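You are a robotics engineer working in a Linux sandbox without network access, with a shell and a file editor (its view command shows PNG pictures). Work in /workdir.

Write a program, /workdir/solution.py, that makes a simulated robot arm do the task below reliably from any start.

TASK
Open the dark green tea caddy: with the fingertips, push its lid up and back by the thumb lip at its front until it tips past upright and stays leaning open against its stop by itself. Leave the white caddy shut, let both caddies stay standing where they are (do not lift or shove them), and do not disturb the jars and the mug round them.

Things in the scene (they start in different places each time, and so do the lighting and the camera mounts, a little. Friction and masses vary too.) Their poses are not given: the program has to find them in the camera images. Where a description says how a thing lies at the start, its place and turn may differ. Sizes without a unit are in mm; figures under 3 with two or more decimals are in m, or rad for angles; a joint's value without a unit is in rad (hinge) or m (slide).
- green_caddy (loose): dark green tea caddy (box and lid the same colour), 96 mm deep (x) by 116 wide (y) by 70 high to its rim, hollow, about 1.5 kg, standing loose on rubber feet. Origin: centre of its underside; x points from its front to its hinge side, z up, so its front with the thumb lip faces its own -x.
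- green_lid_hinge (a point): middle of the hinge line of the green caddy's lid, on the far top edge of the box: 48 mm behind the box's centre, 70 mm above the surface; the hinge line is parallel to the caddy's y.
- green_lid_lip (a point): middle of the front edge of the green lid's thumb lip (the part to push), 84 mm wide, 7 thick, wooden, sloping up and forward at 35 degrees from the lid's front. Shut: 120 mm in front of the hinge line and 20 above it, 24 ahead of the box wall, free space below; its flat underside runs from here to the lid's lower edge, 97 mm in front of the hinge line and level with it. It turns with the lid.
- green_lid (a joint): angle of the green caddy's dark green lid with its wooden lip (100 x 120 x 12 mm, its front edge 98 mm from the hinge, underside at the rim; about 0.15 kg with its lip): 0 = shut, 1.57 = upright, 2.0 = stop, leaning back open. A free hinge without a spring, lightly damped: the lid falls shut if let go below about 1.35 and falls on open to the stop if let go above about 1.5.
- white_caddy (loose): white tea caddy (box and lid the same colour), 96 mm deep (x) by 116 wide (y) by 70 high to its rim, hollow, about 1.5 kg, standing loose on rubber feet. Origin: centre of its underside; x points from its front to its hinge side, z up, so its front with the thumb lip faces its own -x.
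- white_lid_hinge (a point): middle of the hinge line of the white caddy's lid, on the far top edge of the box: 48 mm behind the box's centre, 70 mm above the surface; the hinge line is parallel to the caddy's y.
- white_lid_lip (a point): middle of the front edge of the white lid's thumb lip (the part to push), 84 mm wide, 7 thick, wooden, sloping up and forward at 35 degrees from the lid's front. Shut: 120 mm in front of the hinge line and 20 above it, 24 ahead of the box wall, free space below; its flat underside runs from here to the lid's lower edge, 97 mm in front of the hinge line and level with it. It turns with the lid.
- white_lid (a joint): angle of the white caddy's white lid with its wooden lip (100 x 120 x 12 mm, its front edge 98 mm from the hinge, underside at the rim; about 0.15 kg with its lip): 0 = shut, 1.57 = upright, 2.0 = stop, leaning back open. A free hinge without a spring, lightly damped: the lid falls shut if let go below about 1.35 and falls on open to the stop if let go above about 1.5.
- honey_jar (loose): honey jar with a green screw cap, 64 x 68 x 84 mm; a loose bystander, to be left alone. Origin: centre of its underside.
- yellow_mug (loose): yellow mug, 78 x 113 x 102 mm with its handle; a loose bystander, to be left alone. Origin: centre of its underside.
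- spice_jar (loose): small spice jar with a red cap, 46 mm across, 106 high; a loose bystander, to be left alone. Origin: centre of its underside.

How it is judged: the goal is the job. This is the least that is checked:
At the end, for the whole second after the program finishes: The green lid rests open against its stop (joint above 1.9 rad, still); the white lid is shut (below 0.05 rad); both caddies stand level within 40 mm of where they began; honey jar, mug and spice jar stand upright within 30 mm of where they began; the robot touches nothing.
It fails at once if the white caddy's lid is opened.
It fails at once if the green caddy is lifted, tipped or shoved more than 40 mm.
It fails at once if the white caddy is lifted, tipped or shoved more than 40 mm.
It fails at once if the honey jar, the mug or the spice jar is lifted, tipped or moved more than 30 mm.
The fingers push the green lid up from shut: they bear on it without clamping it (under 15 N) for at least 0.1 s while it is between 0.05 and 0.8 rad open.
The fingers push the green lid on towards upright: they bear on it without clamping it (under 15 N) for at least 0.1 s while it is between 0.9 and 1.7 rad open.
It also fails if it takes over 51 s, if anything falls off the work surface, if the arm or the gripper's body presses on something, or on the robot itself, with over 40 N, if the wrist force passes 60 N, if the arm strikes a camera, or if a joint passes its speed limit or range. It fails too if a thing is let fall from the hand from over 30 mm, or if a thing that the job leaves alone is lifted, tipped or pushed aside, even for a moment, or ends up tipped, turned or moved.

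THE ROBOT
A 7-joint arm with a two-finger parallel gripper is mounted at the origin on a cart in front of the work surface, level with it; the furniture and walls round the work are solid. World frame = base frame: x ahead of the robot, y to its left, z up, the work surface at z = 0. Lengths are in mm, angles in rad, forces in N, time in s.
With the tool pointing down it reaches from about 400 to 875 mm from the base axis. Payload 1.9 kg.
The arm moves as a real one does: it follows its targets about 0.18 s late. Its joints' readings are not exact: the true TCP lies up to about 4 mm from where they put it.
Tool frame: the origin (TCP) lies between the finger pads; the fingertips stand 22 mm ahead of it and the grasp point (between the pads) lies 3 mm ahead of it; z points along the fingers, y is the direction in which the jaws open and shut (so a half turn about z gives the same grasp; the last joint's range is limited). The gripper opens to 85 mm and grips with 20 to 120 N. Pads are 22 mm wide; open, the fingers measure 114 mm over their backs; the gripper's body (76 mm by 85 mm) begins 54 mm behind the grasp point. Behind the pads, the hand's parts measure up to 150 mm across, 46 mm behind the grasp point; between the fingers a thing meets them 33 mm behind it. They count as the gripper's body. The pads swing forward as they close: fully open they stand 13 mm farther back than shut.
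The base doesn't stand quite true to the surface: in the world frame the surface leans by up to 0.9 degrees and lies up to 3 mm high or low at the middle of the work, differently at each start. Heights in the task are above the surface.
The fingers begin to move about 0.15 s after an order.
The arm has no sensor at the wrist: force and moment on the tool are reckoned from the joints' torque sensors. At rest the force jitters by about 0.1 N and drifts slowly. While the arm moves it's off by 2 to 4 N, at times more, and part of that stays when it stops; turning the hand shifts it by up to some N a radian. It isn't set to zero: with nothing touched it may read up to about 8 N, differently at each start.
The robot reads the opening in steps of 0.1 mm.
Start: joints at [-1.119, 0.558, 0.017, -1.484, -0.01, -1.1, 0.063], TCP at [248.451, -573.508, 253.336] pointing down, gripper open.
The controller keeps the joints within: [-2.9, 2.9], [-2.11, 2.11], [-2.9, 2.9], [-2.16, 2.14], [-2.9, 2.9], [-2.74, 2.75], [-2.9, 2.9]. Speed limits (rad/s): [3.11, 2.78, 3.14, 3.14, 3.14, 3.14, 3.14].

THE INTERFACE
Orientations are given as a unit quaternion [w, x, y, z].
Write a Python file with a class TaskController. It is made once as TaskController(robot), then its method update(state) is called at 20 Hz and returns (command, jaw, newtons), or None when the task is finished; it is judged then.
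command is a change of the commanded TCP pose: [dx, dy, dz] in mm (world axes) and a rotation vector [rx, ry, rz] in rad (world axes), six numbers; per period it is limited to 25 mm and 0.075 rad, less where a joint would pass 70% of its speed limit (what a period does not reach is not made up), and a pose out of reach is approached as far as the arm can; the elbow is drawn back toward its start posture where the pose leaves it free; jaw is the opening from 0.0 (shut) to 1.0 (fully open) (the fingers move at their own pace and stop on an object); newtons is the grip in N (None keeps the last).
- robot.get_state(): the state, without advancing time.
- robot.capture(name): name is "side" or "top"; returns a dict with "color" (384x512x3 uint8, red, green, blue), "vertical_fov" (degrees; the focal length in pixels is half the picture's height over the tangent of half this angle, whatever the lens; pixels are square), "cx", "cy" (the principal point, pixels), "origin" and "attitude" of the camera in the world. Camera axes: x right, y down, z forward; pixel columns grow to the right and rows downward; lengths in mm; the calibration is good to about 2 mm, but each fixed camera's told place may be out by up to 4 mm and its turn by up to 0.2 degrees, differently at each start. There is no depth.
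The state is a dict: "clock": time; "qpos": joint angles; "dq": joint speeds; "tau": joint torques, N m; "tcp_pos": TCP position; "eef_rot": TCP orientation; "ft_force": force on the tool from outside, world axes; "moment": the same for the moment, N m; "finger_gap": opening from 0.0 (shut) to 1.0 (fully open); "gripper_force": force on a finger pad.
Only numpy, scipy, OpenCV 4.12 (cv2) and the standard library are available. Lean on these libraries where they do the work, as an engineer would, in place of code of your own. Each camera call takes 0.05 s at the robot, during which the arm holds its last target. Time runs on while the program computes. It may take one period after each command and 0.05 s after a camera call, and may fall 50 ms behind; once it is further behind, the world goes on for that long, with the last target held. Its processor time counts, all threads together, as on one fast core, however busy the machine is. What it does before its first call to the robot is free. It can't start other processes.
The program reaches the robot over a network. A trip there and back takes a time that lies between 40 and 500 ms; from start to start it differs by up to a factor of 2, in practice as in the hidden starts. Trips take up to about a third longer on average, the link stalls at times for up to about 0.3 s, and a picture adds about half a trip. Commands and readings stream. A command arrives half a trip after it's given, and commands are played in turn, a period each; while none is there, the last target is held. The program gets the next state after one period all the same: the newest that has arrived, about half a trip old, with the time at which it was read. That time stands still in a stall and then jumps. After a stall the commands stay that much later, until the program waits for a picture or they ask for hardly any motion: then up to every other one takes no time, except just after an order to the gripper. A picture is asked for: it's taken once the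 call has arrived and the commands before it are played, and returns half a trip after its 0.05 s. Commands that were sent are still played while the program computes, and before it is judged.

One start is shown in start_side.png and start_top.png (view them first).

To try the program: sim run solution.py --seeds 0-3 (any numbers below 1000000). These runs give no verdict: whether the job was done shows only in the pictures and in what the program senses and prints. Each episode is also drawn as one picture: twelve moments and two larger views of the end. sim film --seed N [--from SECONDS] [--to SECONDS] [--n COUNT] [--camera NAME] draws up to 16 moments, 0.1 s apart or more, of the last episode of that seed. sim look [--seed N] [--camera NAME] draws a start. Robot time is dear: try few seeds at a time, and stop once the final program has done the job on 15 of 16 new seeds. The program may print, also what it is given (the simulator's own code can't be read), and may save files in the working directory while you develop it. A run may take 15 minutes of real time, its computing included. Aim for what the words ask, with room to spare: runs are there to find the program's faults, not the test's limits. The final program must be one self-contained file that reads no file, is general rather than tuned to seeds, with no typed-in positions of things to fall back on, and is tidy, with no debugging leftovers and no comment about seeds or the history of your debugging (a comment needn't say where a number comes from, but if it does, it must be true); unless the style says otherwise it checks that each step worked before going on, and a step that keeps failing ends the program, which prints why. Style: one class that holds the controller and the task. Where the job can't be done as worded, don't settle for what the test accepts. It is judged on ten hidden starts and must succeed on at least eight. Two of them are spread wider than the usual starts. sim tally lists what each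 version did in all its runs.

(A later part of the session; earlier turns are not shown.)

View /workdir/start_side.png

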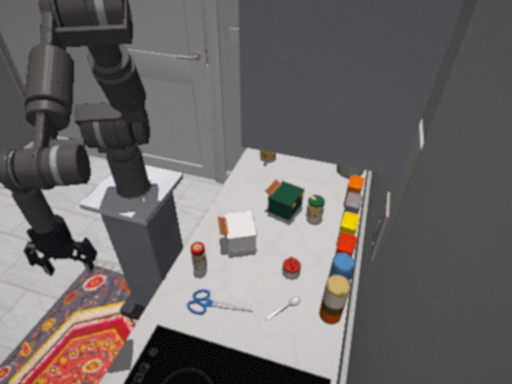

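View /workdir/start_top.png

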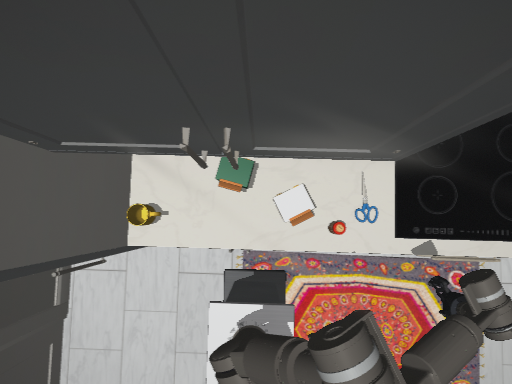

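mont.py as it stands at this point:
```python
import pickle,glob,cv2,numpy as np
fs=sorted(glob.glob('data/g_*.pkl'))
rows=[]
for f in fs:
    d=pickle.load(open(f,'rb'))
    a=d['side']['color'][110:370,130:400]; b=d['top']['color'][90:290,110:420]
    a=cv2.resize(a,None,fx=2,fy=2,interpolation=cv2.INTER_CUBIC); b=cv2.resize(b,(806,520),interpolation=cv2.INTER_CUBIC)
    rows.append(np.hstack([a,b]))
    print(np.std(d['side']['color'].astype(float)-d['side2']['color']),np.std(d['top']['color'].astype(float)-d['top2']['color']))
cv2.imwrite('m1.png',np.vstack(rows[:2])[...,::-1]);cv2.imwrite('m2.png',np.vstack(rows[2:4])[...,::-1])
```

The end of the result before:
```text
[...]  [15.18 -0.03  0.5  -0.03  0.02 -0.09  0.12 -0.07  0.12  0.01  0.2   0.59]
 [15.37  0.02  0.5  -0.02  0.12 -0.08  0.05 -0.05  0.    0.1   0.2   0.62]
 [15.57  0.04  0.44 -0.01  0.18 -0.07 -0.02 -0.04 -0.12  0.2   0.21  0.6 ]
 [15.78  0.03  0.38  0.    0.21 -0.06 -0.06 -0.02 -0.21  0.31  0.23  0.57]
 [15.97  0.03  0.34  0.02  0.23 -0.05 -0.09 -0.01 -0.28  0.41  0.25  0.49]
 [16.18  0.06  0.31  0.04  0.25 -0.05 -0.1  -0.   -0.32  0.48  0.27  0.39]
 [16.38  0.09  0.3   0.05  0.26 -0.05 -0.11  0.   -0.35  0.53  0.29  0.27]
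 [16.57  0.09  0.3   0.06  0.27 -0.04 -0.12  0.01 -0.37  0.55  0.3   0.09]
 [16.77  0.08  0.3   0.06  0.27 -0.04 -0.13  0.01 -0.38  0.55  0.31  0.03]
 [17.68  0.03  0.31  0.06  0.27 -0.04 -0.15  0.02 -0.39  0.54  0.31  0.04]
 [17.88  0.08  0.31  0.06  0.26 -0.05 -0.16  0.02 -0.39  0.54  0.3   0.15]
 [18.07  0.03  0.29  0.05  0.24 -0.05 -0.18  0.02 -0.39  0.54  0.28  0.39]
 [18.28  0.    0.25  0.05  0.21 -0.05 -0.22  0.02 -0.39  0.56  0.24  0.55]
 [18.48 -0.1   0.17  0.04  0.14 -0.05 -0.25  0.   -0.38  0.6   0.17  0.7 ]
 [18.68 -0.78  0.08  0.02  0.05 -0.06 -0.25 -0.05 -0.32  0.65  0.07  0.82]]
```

```bash
cd /workdir; cat > mc.py <<'E'
import numpy as np,itertools
def cloud():
    P=[];pad=[]
    for s in list(np.arange(0,38,3.))+list(np.arange(38,125,5.)):
        secs=[(11,np.interp(s,[0,18,38],[8.5,10,15]))] if s<38 else [(19.5,np.interp(s,[38,51,73],[15,16,18])),(13.5,np.interp(s,[38,51,88,110,125],[15,33,63,50,40]))]
        if s>=73: secs.append((38,30))
        for hx,hy in secs:
            for t in np.linspace(-1,1,5):
                for p in((hx,t*hy),(-hx,t*hy),(t*hx,hy),(t*hx,-hy)): P.append((*p,-s));pad.append(s<38)
    return np.array(P),np.array(pad)
C,PAD=cloud()
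def rot(a,e,roll):
    u=np.array([-np.cos(e)*np.cos(a),np.cos(e)*np.sin(a),np.sin(e)]);j=np.cross(u,[1,0,0]);j/=np.linalg.norm(j)
    h=np.cross(u,[0,0,1]);h/=np.linalg.norm(h);h*=np.sign(h@j)
    j=j*(1-roll)+h*roll;j/=np.linalg.norm(j)
    return np.c_[np.cross(j,-u),j,-u]
def need(P):
    r=np.hypot(P[:,0],P[:,2]);ph=np.arctan2(P[:,2],-P[:,0]);ay=abs(P[:,1])
    th=np.full(len(P),-9.)
    m=(ay<60)&(r<98);th[m]=ph[m]
    m=(ay<42)&(r>=98)&(r<123.2);th[m]=ph[m]-np.interp(r[m],[97,110,123.2],[0,.079,.138])
    return th
def trial(Rm,tip0,err,rho):
    G=C@Rm.T+err;P=G+tip0
    box=lambda P:((P[:,0]>-96)&(P[:,0]<0)&(abs(P[:,1])<58)&(P[:,2]<0)).any()
    if box(P) or P[:,2].min()<-70:return 'wall'
    if need(P).max()>0.03:return 'early'
    th=0;n1=0
    for ph in np.arange(np.arctan2(tip0[2],-tip0[0]),1.72,.03):
        r=-tip0[0]/np.cos(ph) if ph<0 else np.interp(ph,[0,.1,.5],[-tip0[0],-tip0[0],rho])
        P=G+[-r*np.cos(ph),tip0[1],r*np.sin(ph)]
        if box(P):return 'wall'
        t=need(P);k=t.argmax()
        if t[k]>th+.15 or (th>0 and t[k]<th-.1):return 'slip'
        th=max(t[k],0);n1+=(.05<th<.8)and PAD[k]
    return 'ok' if th>1.55 and n1>3 else 'short'
if __name__=='__main__':
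  rng=np.random.default_rng(0);E=rng.normal(0,5,(60,3))
  for roll in (0,.5,1):
    print('roll',roll)
    for e in (15,25,35,45,55):
        row=[]
        for a in (0,20,40,55,70,80,90):
            Rm=rot(np.radians(a),np.radians(e),roll);best=(0,)
            for y0 in (15,27):
              for g in (9,):
                G=C@Rm.T;m=(abs(G[:,1]+y0)<62)&(G[:,2]-25<5);x=-96-g-G[m,0].max()
                res=[trial(Rm,np.array([x,y0,-28]),er,108) for er in E]
                best=max(best,(res.count('ok'),y0,int(-96-x),''.join(k[0]+str(res.count(k)) for k in('wall','early','slip','short') if k in res)))
            row.append('%2d y%d x%d %-10s'%best)
        print(e,' | '.join(row),flush=True)
E
time python mc.py
```

```text
roll 0
15 58 y27 x11 w1s1       | 58 y27 x13 w2         | 44 y27 x16 w16        | 44 y27 x18 w16        | 46 y27 x19 w14        | 44 y27 x19 w13e2s1    | 50 y27 x28 w9e1      
25 56 y27 x13 w1s3       | 59 y27 x14 w1         | 59 y27 x16 w1         | 59 y27 x18 w1         | 59 y27 x19 w1         | 59 y27 x22 e1         | 58 y27 x28 e2        
35 56 y27 x15 w1s3       | 59 y27 x16 w1         | 55 y27 x17 w1e4       | 56 y27 x18 w1e3       | 57 y27 x19 w1e2       | 54 y27 x22 e6         | 55 y27 x28 e5        
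45 54 y27 x16 w1e4s1     | 49 y27 x17 w1e10      | 38 y27 x18 w1e21      | 31 y27 x19 w1e28      | 23 y27 x19 w1e36      | 21 y27 x23 e39        | 18 y27 x28 e42       
55 44 y27 x18 w1e15      | 30 y27 x18 w1e29      | 12 y27 x18 w1e47      |  4 y15 x19 w1e54s1    |  1 y27 x19 w1e56s2    |  1 y27 x24 e56s3      |  2 y27 x28 e56s2     
roll 0.5
15 58 y27 x11 w1s1       | 59 y27 x14 w1         | 59 y27 x18 w1         | 59 y27 x20 w1         | 59 y27 x22 w1         | 58 y27 x22 w2         | 53 y27 x28 w2s3s2    
25 56 y27 x13 w1s3       | 59 y27 x15 w1         | 59 y27 x18 w1         | 59 y27 x20 w1         | 59 y27 x22 w1         | 56 y27 x22 w3s1       | 52 y27 x33 s8        
35 56 y27 x15 w1s3       | 59 y27 x17 w1         | 59 y27 x19 w1         | 57 y27 x21 w1e2       | 55 y27 x22 w1e4       | 57 y27 x27 e3         | 53 y27 x33 e2s4s1    
45 54 y27 x16 w1e4s1     | 55 y27 x18 w1e4       | 54 y27 x20 w1e5       | 50 y27 x21 w1e9       | 42 y27 x22 w1e17      | 38 y27 x24 w1e20s1    | 46 y27 x34 e10s2s2   
55 44 y27 x18 w1e15      | 42 y27 x19 w1e17      | 36 y27 x21 w1e23      | 25 y27 x22 w1e30s4    | 13 y27 x22 w1e44s2    |  5 y27 x23 w1e51s3    |  6 y27 x29 e47s5s2   
roll 1
15 58 y27 x11 w1s1       | 59 y27 x14 w1         | 59 y27 x16 w1         | 59 y27 x17 w1         | 59 y27 x17 w1         | 59 y27 x18 e1         | 57 y27 x24 w1e1s1    
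25 56 y27 x13 w1s3       | 59 y27 x16 w1         | 59 y27 x18 w1         | 59 y27 x18 w1         | 59 y27 x18 w1         | 54 y27 x18 w2e4       | 41 y27 x24 w2e13s4   
35 56 y27 x15 w1s3       | 59 y27 x17 w1         | 59 y27 x19 w1         | 58 y27 x19 w1e1       | 55 y27 x19 w1e4       | 38 y27 x19 w2e16s4    | 18 y27 x24 w3e38s1   
45 54 y27 x16 w1e4s1     | 55 y27 x19 w1e4       | 53 y27 x20 w1e6       | 49 y27 x20 w1e10      | 35 y27 x19 w1e24      | 14 y27 x19 w3e43      |  3 y27 x24 w4e53     
55 44 y27 x18 w1e15      | 38 y27 x20 w1e21      | 32 y27 x21 w1e27      | 19 y27 x21 w1e37s2s1  |  6 y27 x20 w1e53      |  0 y27 x19 w2e58      |  0 y27 x24 w4e56     

real	0m30.791s
user	0m30.939s
sys	0m0.020s
```

```bash
cd /workdir; for s in $(seq 46 109); do p=$(sim look --seed $s --camera top | awk '{print $2}'); mv $p looks/top_$s.png; done; for s in 14 20 23 25 29 30 44 45; do p=$(sim look --seed $s --camera side | awk '{print $2}'); mv $p looks/side_$s.png; done
cat > col.py <<'E'
import cv2,numpy as np
out=[]
def cls(im,ref):
    f=im.astype(np.float32)/np.percentile(ref.reshape(-1,3),70,axis=0).astype(np.float32)
    h,s,v=cv2.split(cv2.cvtColor(f,cv2.COLOR_BGR2HSV));o=(im*.4).astype(np.uint8)
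    o[(h>100)&(h<185)&(s>.22)&(v>.05)]=(0,255,0)
    o[(h>14)&(h<38)&(s>.35)&(v>.1)]=(0,128,255)
    o[(h>=38)&(h<70)&(s>.45)&(v>.1)]=(255,255,0)
    o[((h<=14)|(h>340))&(s>.5)&(v>.1)]=(255,0,255)
    return o
for s in (14,20,23,25,29,30,44,45):
    t=cv2.imread('looks/top_%d.png'%s);d=cv2.imread('looks/side_%d.png'%s)
    a=t[140:260,110:400];b=d[140:260,170:370]
    out.append(np.hstack([a,cls(a,t[170:240,140:380]),b,cls(b,d[180:320,210:320])]))
cv2.imwrite('m1.png',cv2.resize(np.vstack(out),None,fx=1.8,fy=1.8,interpolation=cv2.INTER_NEAREST))
E
python col.py; sim tally
```

View /workdir/m1.png

```text
version 1, grab.py: 4 runs, on seeds 0-3; peak wrist force 0 N, highest fall 0 mm, largest shift of a thing to be left alone 0 mm
version 2, kin.py: 1 runs, on seeds 2; peak wrist force 1 N, highest fall 0 mm, largest shift of a thing to be left alone 0 mm
version 3, kin.py: 1 runs, on seeds 2; peak wrist force 1 N, highest fall 0 mm, largest shift of a thing to be left alone 0 mm
The program as it stands hasn't run.
```

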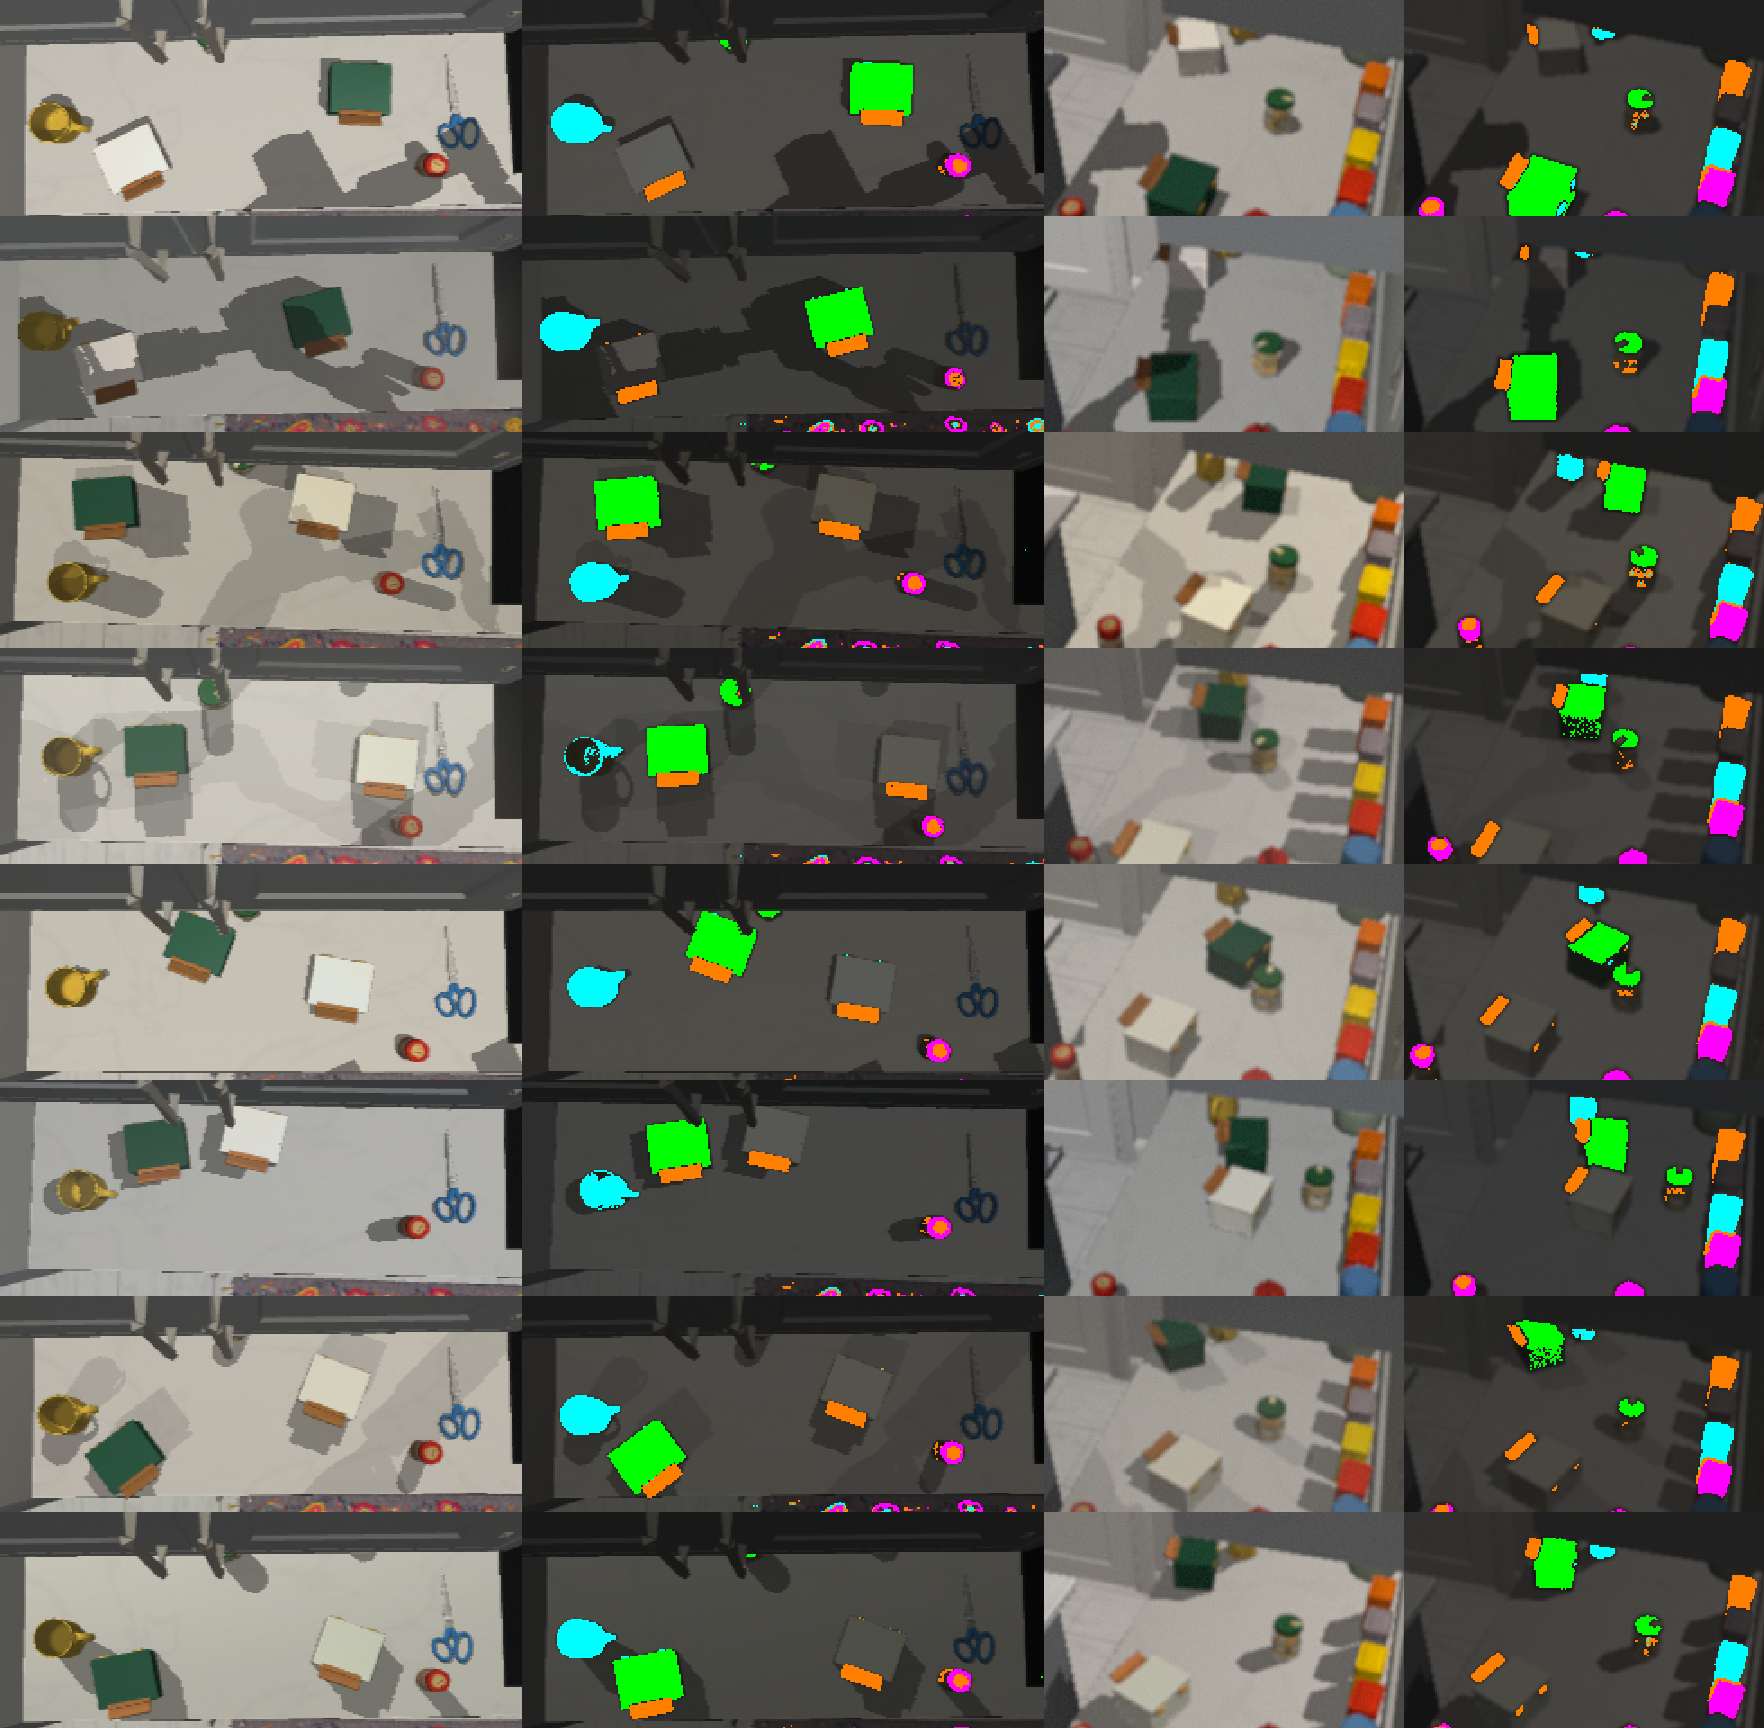

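```bash
cd /workdir; cat > solution.py <<'E'
"""Open the green tea caddy by pushing its thumb lip up and over with the shut fingertips.

The arm cannot fold far enough to point straight at a near lip, so the hand comes in low and at a
slant. The program finds the caddy and its neighbours in the pictures, plays many slants through a
model of the arm, takes the one with most room, and then looks whether the lid has stayed open.
Lengths are in mm, angles in rad. A caddy's pose is (x, y, yaw).
"""
from itertools import product

import cv2
import numpy as np
from scipy.optimize import least_squares
from scipy.spatial.transform import Rotation, Slerp


class StepFailed(Exception):
    """A step did not work; the message says why."""


class TaskController:
    PERIOD = 0.05
    TIME_LIMIT = 51.0
    ATTEMPT_TIME = 23.0
    ATTEMPTS = 2
    JAW = 0.02                  # all but shut: the pads make one prong and squeeze nothing
    GRIP = 20.0
    FORCE_LIMIT = 10.0          # N; the lid itself takes about 1 N

    # The arm: each joint's axis, and the link that follows it in that joint's frame.
    AXES = np.array([[0, 0, 1], [0, 1, 0], [0, 0, 1], [0, -1, 0], [0, 0, 1], [0, -1, 0], [0, 0, 1.0]])
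    LINKS = np.array([[0, 90, 301.42], [0, 0, 509.82], [0, -69.8, 0], [0, 0, 395.69],
                      [0, -54.02, 0], [0, 0, 300.42], [0, 0, 0]])
    JOINT_RANGE = np.array([2.9, 2.11, 2.9, 2.15, 2.9, 2.74, 2.9])
    ELBOW_PULL = 0.6 * np.array([0, 1, 1, 1, 1, 1, 0])     # 1/s, toward the start posture
    TIP = 22.0                  # fingertips ahead of the TCP
    # Spheres round the arm (joint index, centre in that joint's frame, radius) ...
    ARM_SPHERES = [(3, (0, 0, 0), 130), (3, (0, 0, 135), 55), (3, (0, 0, 235), 55), (3, (0, 0, 305), 35),
                   (4, (0, -45, 0), 50), (4, (0, 0, 0), 50), (4, (0, 50, 0), 52),
                   (5, (0, 0, 70), 38), (5, (0, 0, 115), 38), (5, (0, 0, 160), 42), (5, (0, 0, 195), 45)]
    # ... and round the shut hand (across the jaws, along the fingers, radius), in the tool frame.
    HAND_SPHERES = [(0, 12, 15), (0, -12, 20), (0, -40, 26), (0, -75, 44), (24, -34, 16), (-24, -34, 16),
                    (46, -58, 20), (-46, -58, 20), (44, -82, 22), (-44, -82, 22)]

    # Fixed furniture, as (low corner, high corner).
    COUNTER = np.array([[350, -520, -900], [950, 465, 0]])
    WALL_UNIT = np.array([[605, -355, 520], [950, 470, 900]])
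    UNIT_HANDLES = np.array([[565, 65, 550], [610, 170, 760]])
    TALL_UNIT = np.array([[270, 462, -900], [950, 1100, 1500]])

    # The caddy in side view (x, z from the hinge line), with the half width of each part.
    HINGE = np.array([48.0, 0.0, 70.0])
    BOX = ([(-96, -70), (0, -70), (0, 0), (-96, 0)], 58)
    LID = ([(-98, 0), (2, 0), (2, 12), (-98, 12)], 60)
    LIP = ([(-98, 0.7), (-122, 17.1), (-118, 22.9), (-98, 9.2)], 42)
    LIP_NORMAL = np.array([np.sin(np.radians(35)), 0, np.cos(np.radians(35))])
    STOP = 2.0

    # The push, in the caddy's frame.
    WALL_GAP = 10.0             # between the pads and the box wall
    PUSH_RADIUS = 109.0         # the middle of the lip's underside
    PUSH_END = 1.72             # well past the lid's tipping point
    STAND_OFF = 40.0
    HOVER_HEIGHT = 170.0
    MIN_ROOM = 8.0
    AMPLE_ROOM = 40.0

    # Colours as (hue from, hue to, least saturation), hue in degrees.
    COLOURS = {"green": (100, 185, 0.22), "wood": (14, 38, 0.35), "yellow": (38, 70, 0.4), "red": (-20, 14, 0.5)}

    def __init__(self, robot):
        self.robot = robot
        self.state = robot.get_state()
        self.posture = np.array(self.state["qpos"])
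        self.position, self.rotation = self.measured_pose()     # the commanded pose
        self.script = self.task()

    def update(self, state):
        self.state = state
        try:
            return next(self.script), self.JAW, self.GRIP
        except StopIteration:
            return None
        except StepFailed as failure:
            print(f"Giving up: {failure}")
            return None

    # ---------------------------------------------------------------- the task

    def task(self):
        for attempt in range(self.ATTEMPTS):
            if self.state["clock"] > self.TIME_LIMIT - self.ATTEMPT_TIME:
                raise StepFailed("no time is left for another attempt")
            views = self.look()
            caddy = self.find_green_caddy(views["top"])
            route = self.plan(caddy, self.find_neighbours(views, caddy))
            try:
                yield from self.open_lid(route)
                self.check_open(caddy)
            except StepFailed as failure:
                print(f"Attempt {attempt + 1} failed: {failure}")
            else:
                print("The green lid is open.")
                return
        raise StepFailed("the lid did not stay open")

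    def open_lid(self, route):
        """Push the lid over and go back to the start; if a step fails, back out the way the hand came."""
        trail = []
        try:
            yield from self.follow(route["reach"], trail=trail)
            yield from self.arrive()
            at_rest = np.array(self.state["ft_force"])
            yield from self.follow(route["descend"], at_rest, trail)
            yield from self.arrive()
            yield from self.follow(route["push"], at_rest, trail)
            yield from self.arrive()
        except StepFailed:
            for position, rotation in reversed(trail):
                yield self.command(position, rotation)
            yield from self.settle()
            raise
        yield from self.follow(route["withdraw"])
        yield from self.follow(route["return"])
        yield from self.settle()

    # ---------------------------------------------------------------- motion

    def measured_pose(self):
        return np.array(self.state["tcp_pos"]), Rotation.from_quat(self.state["eef_rot"], scalar_first=True)

    def command(self, position, rotation):
        step = np.r_[position - self.position, (rotation * self.rotation.inv()).as_rotvec()]
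        self.position, self.rotation = position, rotation
        return step

    def follow(self, leg, force_at_rest=None, trail=None):
        """Stream a leg's poses; given the force at rest, stop if the hand meets something firm."""
        pressed = 0
        for position, rotation in zip(*leg):
            if force_at_rest is not None:
                force = np.linalg.norm(self.state["ft_force"] - force_at_rest)
                pressed = pressed + 1 if force > self.FORCE_LIMIT else 0
                if pressed >= 2:
                    raise StepFailed(f"the hand met something firm ({force:.0f} N)")
            if trail is not None:
                trail.append((position, rotation))
            yield self.command(position, rotation)

    def pose_error(self):
        position, rotation = self.measured_pose()
        return np.linalg.norm(position - self.position), (rotation * self.rotation.inv()).magnitude()

    def settle(self, patience=2.0):
        """Hold still until the arm rests on its target; tell whether it got there."""
        steady = 0
        for _ in range(round(patience / self.PERIOD)):
            yield np.zeros(6)
            distance, angle = self.pose_error()
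            steady = steady + 1 if distance < 2.5 and angle < 0.02 else 0
            if steady >= 4:
                return True
        return False

    def arrive(self):
        """Make sure that the arm is on its target, making up once for motion the controller has dropped."""
        if (yield from self.settle()):
            return
        target = self.position, self.rotation
        distance, angle = self.pose_error()
        self.position, self.rotation = self.measured_pose()
        if distance < 25 and angle < 0.15:
            yield from self.follow(self.straight((self.position, self.rotation), target, 0.6))
            if (yield from self.settle()):
                return
        raise StepFailed(f"the arm stopped {distance:.0f} mm and {angle:.2f} rad from its target")

    # ---------------------------------------------------------------- paths

    def progress(self, seconds):
        """From 0 to 1, a value per period, starting and stopping gently."""
        t = np.linspace(0, 1, round(seconds / self.PERIOD) + 1)[1:]
        return t - np.sin(2 * np.pi * t) / (2 * np.pi)

    def straight(self, start, end, seconds):
        share = self.progress(seconds).clip(0, 1)
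        turn = Slerp([0, 1], Rotation.concatenate([start[1], end[1]]))
        return start[0] + np.outer(share, end[0] - start[0]), turn(share)

    def swing(self, start, end, seconds):
        """Carry the wrist round the base on an arc while the hand tilts and twists to its new attitude."""
        def about_z(angle):
            return Rotation.from_rotvec(np.multiply.outer(angle, [0, 0, 1]))

        reach = self.LINKS[5]
        ends, attitudes = [], []
        for position, rotation in (start, end):
            x, y, z = position - rotation.apply(reach)
            ends.append(np.array([np.hypot(x, y), np.arctan2(y, x), z]))
            attitudes.append(about_z(-ends[-1][1]) * rotation)
        share = self.progress(seconds)
        radius, bearing, height = (ends[0] + np.outer(share, ends[1] - ends[0])).T
        tilt = Rotation.align_vectors(attitudes[1].apply([0, 0, 1]), attitudes[0].apply([0, 0, 1]))[0]
        twist = ((tilt * attitudes[0]).inv() * attitudes[1]).as_rotvec()[2]
        rotations = (about_z(bearing) * Rotation.from_rotvec(np.outer(share, tilt.as_rotvec()))
                     * attitudes[0] * about_z(share * twist))
        wrist = np.c_[radius * np.cos(bearing), radius * np.sin(bearing), height]
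        return wrist + rotations.apply(reach), rotations

    def route(self, caddy, slant, elevation, flip):
        """All legs for a hand that lies `slant` to the left of the caddy's front and `elevation` above level."""
        level = np.array([-np.cos(slant), np.sin(slant), 0])
        fingers = -(level * np.cos(elevation) + [0, 0, np.sin(elevation)])
        jaws = flip * np.cross(fingers, self.LIP_NORMAL)        # the flat of the pads faces the lip
        jaws /= np.linalg.norm(jaws)
        hand = np.c_[np.cross(jaws, fingers), jaws, fingers]
        rotation = Rotation.from_euler("z", caddy[2]) * Rotation.from_matrix(hand)

        def tcp(tip):
            return self.to_world(caddy, tip - self.TIP * fingers)

        # The tip waits below the lip, toward the end that the hand comes from, and lower the steeper the hand.
        ahead = 96 + self.WALL_GAP + np.abs(hand[0, :2]) @ [11, 9]
        below = 10 + 32 * elevation
        across = 25 * np.clip(slant / 0.7, -1, 1)
        ready = np.array([-ahead, across, -below])
        outside = ready + self.STAND_OFF * level
        hover = np.r_[outside[:2], self.HOVER_HEIGHT - self.HINGE[2]]

        # It rises along the wall, then circles the hinge while drawing in to the middle of the lip.
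        first = -np.arctan2(below, ahead)
        angle = first + self.progress(6.0) * (self.PUSH_END - first)
        radius = np.interp(angle, [0.1, 0.5], [ahead, self.PUSH_RADIUS]) / np.cos(np.minimum(angle, 0))
        arc = np.c_[-radius * np.cos(angle), np.full_like(angle, across), radius * np.sin(angle)]

        def lines(*segments):
            tips = np.vstack([a + np.outer(self.progress(seconds), b - a) for a, b, seconds in segments])
            return held(tips)

        def held(tips):
            return tcp(tips), rotation * Rotation.identity(len(tips))

        home, above = (self.position, self.rotation), (tcp(hover), rotation)
        return {"reach": self.swing(home, above, 4.0),
                "descend": lines((hover, outside, 1.8), (outside, ready, 1.2)),
                "push": held(arc),
                "withdraw": lines((arc[-1], hover, 1.6)),
                "return": self.swing(above, home, 3.2)}

    def to_world(self, caddy, points):
        """From the caddy's axes, with the origin on its hinge, to the world."""
        return Rotation.from_euler("z", caddy[2]).apply(points + self.HINGE) + [caddy[0], caddy[1], 0]

    # ---------------------------------------------------------------- planning

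    def plan(self, caddy, neighbours):
        """Choose the hand's slant that the arm can follow with most room, preferring a low, frontal hand."""
        options = np.array(list(product(np.radians(np.arange(-80, 81, 10)), np.radians([20, 27, 34, 41, 48]), (1, -1))))
        routes = [self.route(caddy, *option) for option in options]
        stride = 3
        positions = np.array([np.vstack([leg[0] for leg in r.values()])[::stride] for r in routes])
        rotations = np.array([np.vstack([leg[1].as_matrix() for leg in r.values()])[::stride] for r in routes])
        joints, error = self.play(positions, rotations, stride * self.PERIOD)

        speed = np.abs(np.diff(joints, axis=1)).max(axis=(1, 2)) / (stride * self.PERIOD)
        to_limit = (self.JOINT_RANGE - np.abs(joints)).min(axis=(1, 2))
        wrist_bend = np.abs(joints[..., 5]).min(axis=1)
        usable = np.flatnonzero((error < 3) & (speed < 1.8) & (to_limit > 0.02) & (wrist_bend > 0.15))
        if not len(usable):
            raise StepFailed("the arm cannot reach under the lip")

        room = self.room(joints[usable], neighbours)
        slant, elevation, _ = np.degrees(options[usable]).T
        score = (np.minimum(room, self.AMPLE_ROOM) - 0.9 * np.maximum(elevation - 30, 0)
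                 - 0.4 * np.maximum(np.abs(slant) - 60, 0) - 0.02 * np.abs(slant)
                 + 100 * np.minimum(to_limit[usable], 0.08) + 30 * np.minimum(wrist_bend[usable], 0.4) - speed[usable])
        best = np.argmax(np.where(room >= self.MIN_ROOM, score, -np.inf))
        if room[best] < self.MIN_ROOM:
            raise StepFailed("there is no room for the hand beside the lip")
        print(f"Caddy at ({caddy[0]:.0f}, {caddy[1]:.0f}), turned {np.degrees(caddy[2]):.0f} deg; "
              f"hand at a slant of {slant[best]:.0f} deg, {elevation[best]:.0f} deg steep, {room[best]:.0f} mm of room.")
        return routes[usable[best]]

    def frames(self, joints):
        """Origins and axes of the seven joints' frames and of the tool, for rows of joint angles."""
        origin, axes = np.zeros((len(joints), 3)), np.eye(3)
        frames = []
        for angle, axis, link in zip(joints.T, self.AXES, self.LINKS):
            axes = axes @ Rotation.from_rotvec(np.outer(angle, axis)).as_matrix()
            frames.append((origin, axes))
            origin = origin + axes @ link
        return frames + [(origin, axes * [-1, -1, 1])]

    def play(self, positions, rotations, step_time):
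        """Predict the joints along many paths at once; also give each path's worst miss in mm."""
        joints = np.tile(self.state["qpos"], (len(positions), 1))
        history, worst = [], np.zeros(len(positions))
        for position, rotation in zip(positions.swapaxes(0, 1), rotations.swapaxes(0, 1)):
            for pull_time in (step_time, 0):
                *frames, (tcp, tool) = self.frames(joints)
                spins = [axes @ axis for (_, axes), axis in zip(frames, self.AXES)]
                jacobian = np.stack([np.hstack([np.cross(spin, tcp - origin) / 1000, spin])
                                     for spin, (origin, _) in zip(spins, frames)], axis=2)
                turn = rotation @ tool.swapaxes(1, 2)
                miss = np.hstack([(position - tcp) / 1000, (turn - turn.swapaxes(1, 2))[:, [2, 0, 1], [1, 2, 0]] / 2])
                pull = pull_time * self.ELBOW_PULL * (self.posture - joints)
                weights = np.linalg.solve(jacobian @ jacobian.swapaxes(1, 2) + 1e-5 * np.eye(6),
                                          miss[..., None] - jacobian @ pull[..., None])
                joints = joints + pull + (jacobian.swapaxes(1, 2) @ weights)[..., 0]
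            worst = np.maximum(worst, 1000 * np.linalg.norm(miss[:, :3], axis=1))
            history.append(joints)
        return np.stack(history, axis=1), worst

    def room(self, joints, neighbours):
        """Least distance along each joint path from the arm and hand to the furniture and the neighbours."""
        frames = self.frames(joints.reshape(-1, 7))
        spheres = self.ARM_SPHERES + [(7, (0, y, z), radius) for y, z, radius in self.HAND_SPHERES]
        centres = np.stack([frames[i][0] + frames[i][1] @ np.array(at, float) for i, at, _ in spheres], axis=1)
        centres = centres.astype(np.float32)
        radii = np.array([radius for *_, radius in spheres])

        def to_box(points, low, high):
            return np.linalg.norm(np.maximum(np.maximum(low - points, points - high), 0), axis=-1)

        nearest = centres[..., 2] + 20          # the counter's height is known better than the rest
        for low, high in (self.WALL_UNIT, self.UNIT_HANDLES, self.TALL_UNIT):
            nearest = np.minimum(nearest, to_box(centres, low, high))
        cell, size = 4.0, 600
        cells = np.clip(np.rint(centres[..., :2] / cell).astype(int) + size // 2, 0, size - 1)
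        for footprint, height in neighbours:
            free = np.ones((size, size), np.uint8)
            cv2.fillConvexPoly(free, cv2.convexHull(np.rint(footprint[:, :2] / cell).astype(np.int32) + size // 2), 0)
            beside = cell * cv2.distanceTransform(free, cv2.DIST_L2, 5)[cells[..., 1], cells[..., 0]]
            nearest = np.minimum(nearest, np.hypot(beside, np.maximum(centres[..., 2] - height, 0)))
        return (nearest - radii).reshape(len(joints), -1).min(axis=1)

    # ---------------------------------------------------------------- vision

    def look(self):
        return {name: self.prepare(self.robot.capture(name)) for name in ("top", "side")}

    def prepare(self, shot):
        """Add to a picture its camera model, the part the wall unit hides, and a mask for each colour."""
        view = dict(shot)
        picture = shot["color"].astype(np.float32)
        view["focal"] = len(picture) / 2 / np.tan(np.radians(shot["vertical_fov"]) / 2)
        view["turn"] = Rotation.from_quat(shot["attitude"], scalar_first=True)
        view["hidden"] = np.logical_or(*(self.silhouette(view, np.array(list(product(*box.T))))
                                         for box in (self.WALL_UNIT, self.UNIT_HANDLES)))
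        counter = self.silhouette(view, np.array(list(product(*self.COUNTER.T[:2], [0])))) & ~view["hidden"]

        # Take out the haze, and balance the colours on the white counter.
        picture = np.maximum(picture - 0.8 * np.percentile(picture, 0.5), 0)
        picture /= np.percentile(picture[counter], 70, axis=0)
        hue, saturation, value = cv2.split(cv2.cvtColor(picture.astype(np.float32), cv2.COLOR_RGB2HSV))
        for name, (low, high, least) in self.COLOURS.items():
            view[name] = ((hue - low) % 360 < high - low) & (saturation > least) & (saturation * value > 0.03)
        return view

    def project(self, view, points):
        seen = view["turn"].inv().apply(points - view["origin"])
        return view["focal"] * seen[:, :2] / seen[:, 2:] + [view["cx"], view["cy"]]

    def back_project(self, view, pixels, height):
        rays = view["turn"].apply(np.c_[(pixels - [view["cx"], view["cy"]]) / view["focal"], np.ones(len(pixels))])
        return view["origin"] + rays * (height - view["origin"][2]) / rays[:, 2:]

    def silhouette(self, view, points):
        mask = np.zeros(view["color"].shape[:2], np.uint8)
        cv2.fillConvexPoly(mask, cv2.convexHull(np.rint(self.project(view, points)).astype(np.int32)), 1)
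        return mask > 0

    def blobs(self, view, mask, height, least_pixels):
        """Patches of a mask that lie over the counter at the given height, as world points, largest first."""
        count, labels, stats, _ = cv2.connectedComponentsWithStats(mask.astype(np.uint8))
        found = []
        for label in range(1, count):
            if stats[label, cv2.CC_STAT_AREA] >= least_pixels:
                points = self.back_project(view, np.argwhere(labels == label)[:, ::-1], height)
                centre = points.mean(axis=0)[:2]
                if np.all((centre > self.COUNTER[0, :2] - 15) & (centre < self.COUNTER[1, :2])):
                    found.append(points)
        return sorted(found, key=len, reverse=True)

    def corners(self, caddy, part, lid_angle=0.0):
        profile, half_width = part
        points = np.array([(x, y, z) for x, z in profile for y in (-half_width, half_width)], float)
        return self.to_world(caddy, Rotation.from_euler("y", lid_angle).apply(points))

    def lips(self, top):
        """The caddy pose that each wooden lip in the top picture suggests, for a caddy facing the robot."""
        poses = []
        for points in self.blobs(top, top["wood"], 86, 60):
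            centre = points.mean(axis=0)[:2]
            spread, axes = np.linalg.eigh(np.cov(points[:, :2].T))
            width, length = np.sqrt(12 * spread)
            if width < 40 and 60 < length < 110:
                inward = axes[:, 0] * np.sign(axes[:, 0] @ centre)
                poses.append(np.r_[centre + 62 * inward, np.arctan2(inward[1], inward[0])])
        return poses

    def mismatch(self, view, caddy, pixels):
        """Differences at the given pixels between the shut green caddy's outline and the colours seen."""
        def cover(points):
            hull = cv2.convexHull(self.project(view, points).astype(np.float32), returnPoints=False)[:, 0]
            outline = self.project(view, points)[hull]
            edges = np.roll(outline, -1, axis=0) - outline
            normals = edges[:, ::-1] * [-1, 1] / np.linalg.norm(edges, axis=1, keepdims=True)
            depth = (pixels @ normals.T - np.sum(normals * outline, axis=1)).min(axis=1)
            return np.clip(0.5 + depth / 2, 0, 1)

        lip = cover(self.corners(caddy, self.LIP))
        body = cover(np.vstack([self.corners(caddy, self.BOX), self.corners(caddy, self.LID)])) * (1 - lip)
        at = pixels[:, 1], pixels[:, 0]
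        return np.r_[body - view["green"][at], lip - view["wood"][at]]

    def find_green_caddy(self, top):
        def greenness(pose):
            return top["green"][self.silhouette(top, self.corners(pose, self.LID))].mean()

        guess = max(self.lips(top), key=greenness, default=None)
        if guess is None or greenness(guess) < 0.4:
            raise StepFailed("no shut green caddy is in sight")
        outline = self.silhouette(top, np.vstack([self.corners(guess, part) for part in (self.BOX, self.LID, self.LIP)]))
        near = cv2.dilate(outline.astype(np.uint8), np.ones((11, 11), np.uint8)) > 0
        pixels = np.argwhere(near & ~top["hidden"])[:, ::-1]
        fit = least_squares(lambda pose: self.mismatch(top, pose, pixels), guess, x_scale=[1, 1, 0.02], max_nfev=30)
        if 2 * fit.cost > 0.2 * outline.sum():
            raise StepFailed("the green patch does not have a caddy's shape")
        return fit.x

    def find_neighbours(self, views, caddy):
        """Footprint and height of the white caddy, the mug and the jars."""
        top, side = views["top"], views["side"]
        white = [(np.vstack([self.corners(pose, self.LID), self.corners(pose, self.LIP)]), 93)
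                 for pose in self.lips(top) if np.linalg.norm(pose[:2] - caddy[:2]) > 60]
        mug = [(points, 102) for points in self.blobs(top, top["yellow"], 102, 40)]
        spice = [(points, 106) for points in self.blobs(top, top["red"], 106, 25)]
        for name, found in (("white caddy", white), ("mug", mug), ("spice jar", spice)):
            if not found:
                print(f"The {name} is not in sight.")
        # The honey jar stands under the wall unit, where the side camera sees its green cap.
        body = self.silhouette(side, np.vstack([self.corners(caddy, self.BOX), self.corners(caddy, self.LID)]))
        cap = side["green"] & ~(cv2.dilate(body.astype(np.uint8), np.ones((9, 9), np.uint8)) > 0)
        honey = [(points, 84) for points in self.blobs(side, cap, 84, 25)]
        return white + mug + spice + honey

    def check_open(self, caddy):
        views = self.look()
        top = views["top"]
        if top["wood"][self.silhouette(top, self.corners(caddy, self.LIP))].mean() > 0.25:
            raise StepFailed("the lid is still shut")
E
cat > off.py <<'E'
import pickle,glob,cv2,numpy as np,time,sys,io,contextlib
from solution import *
D=[pickle.load(open(f,'rb')) for f in sorted(glob.glob('data/g_*.pkl'))]
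class Rb:
    def get_state(s): return D[0]['st']
def mk(): return TaskController(Rb())
def draw(t,v,cad,nb,sc=3):
    im=cv2.resize(v['color'],None,fx=sc,fy=sc,interpolation=cv2.INTER_CUBIC)
    im[cv2.resize(v['hidden'].astype(np.uint8),None,fx=sc,fy=sc)>0,2]=140
    def poly(p,c): cv2.polylines(im,[cv2.convexHull(np.rint((t.project(v,p)+.5)*sc-.5).astype(np.int32))],True,c)
    for part in (t.LID,t.LIP): poly(t.corners(cad,part),(255,0,0))
    for p,h in nb: poly(p,(0,0,255))
    return im
if __name__=='__main__':
    out=[]
    for d in D:
        t=mk();t0=time.process_time();v={n:t.prepare(d[n]) for n in('top','side')}
        c=t.find_green_caddy(v['top']);nb=t.find_neighbours(v,c);t1=time.process_time()
        t.plan(c,nb);print(t1-t0,time.process_time()-t1,[(p.mean(0).round(),h) for p,h in nb])
        s=v['side'];o=t.silhouette(s,np.vstack([t.corners(c,p) for p in(t.BOX,t.LID,t.LIP)]))
        px=np.argwhere((cv2.dilate(o.astype(np.uint8),np.ones((11,11),np.uint8))>0)&~s['hidden'])[:,::-1]
        print('side-top',(least_squares(lambda p:t.mismatch(s,p,px),c,x_scale=[1,1,.02]).x-c).round(2))
        out.append(np.hstack([draw(t,v['top'],c,nb)[360:800,330:1230],draw(t,s,c,nb)[420:860,480:1100]]))
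    cv2.imwrite('m1.png',np.vstack(out)[...,::-1])
E
OMP_NUM_THREADS=1 python off.py
```

View /workdir/m1.png

```text
Caddy at (500, -88), turned -6 deg; hand at a slant of -60 deg, 20 deg steep, 55 mm of room.
0.08532269000000003 0.366761628 [(array([515., 253.,  79.]), 93), (array([447., 361., 102.]), 102), (array([ 451., -307.,  106.]), 106), (array([678., -13.,  84.]), 84)]
side-top [3.66 1.99 0.09]
Traceback (most recent call last):
  File "/workdir/off.py", line 19, in <module>
    t.plan(c,nb);print(t1-t0,time.process_time()-t1,[(p.mean(0).round(),h) for p,h in nb])
    ~~~~~~^^^^^^
  File "/workdir/solution.py", line 269, in plan
    raise StepFailed("the arm cannot reach under the lip")
solution.StepFailed: the arm cannot reach under the lip
```

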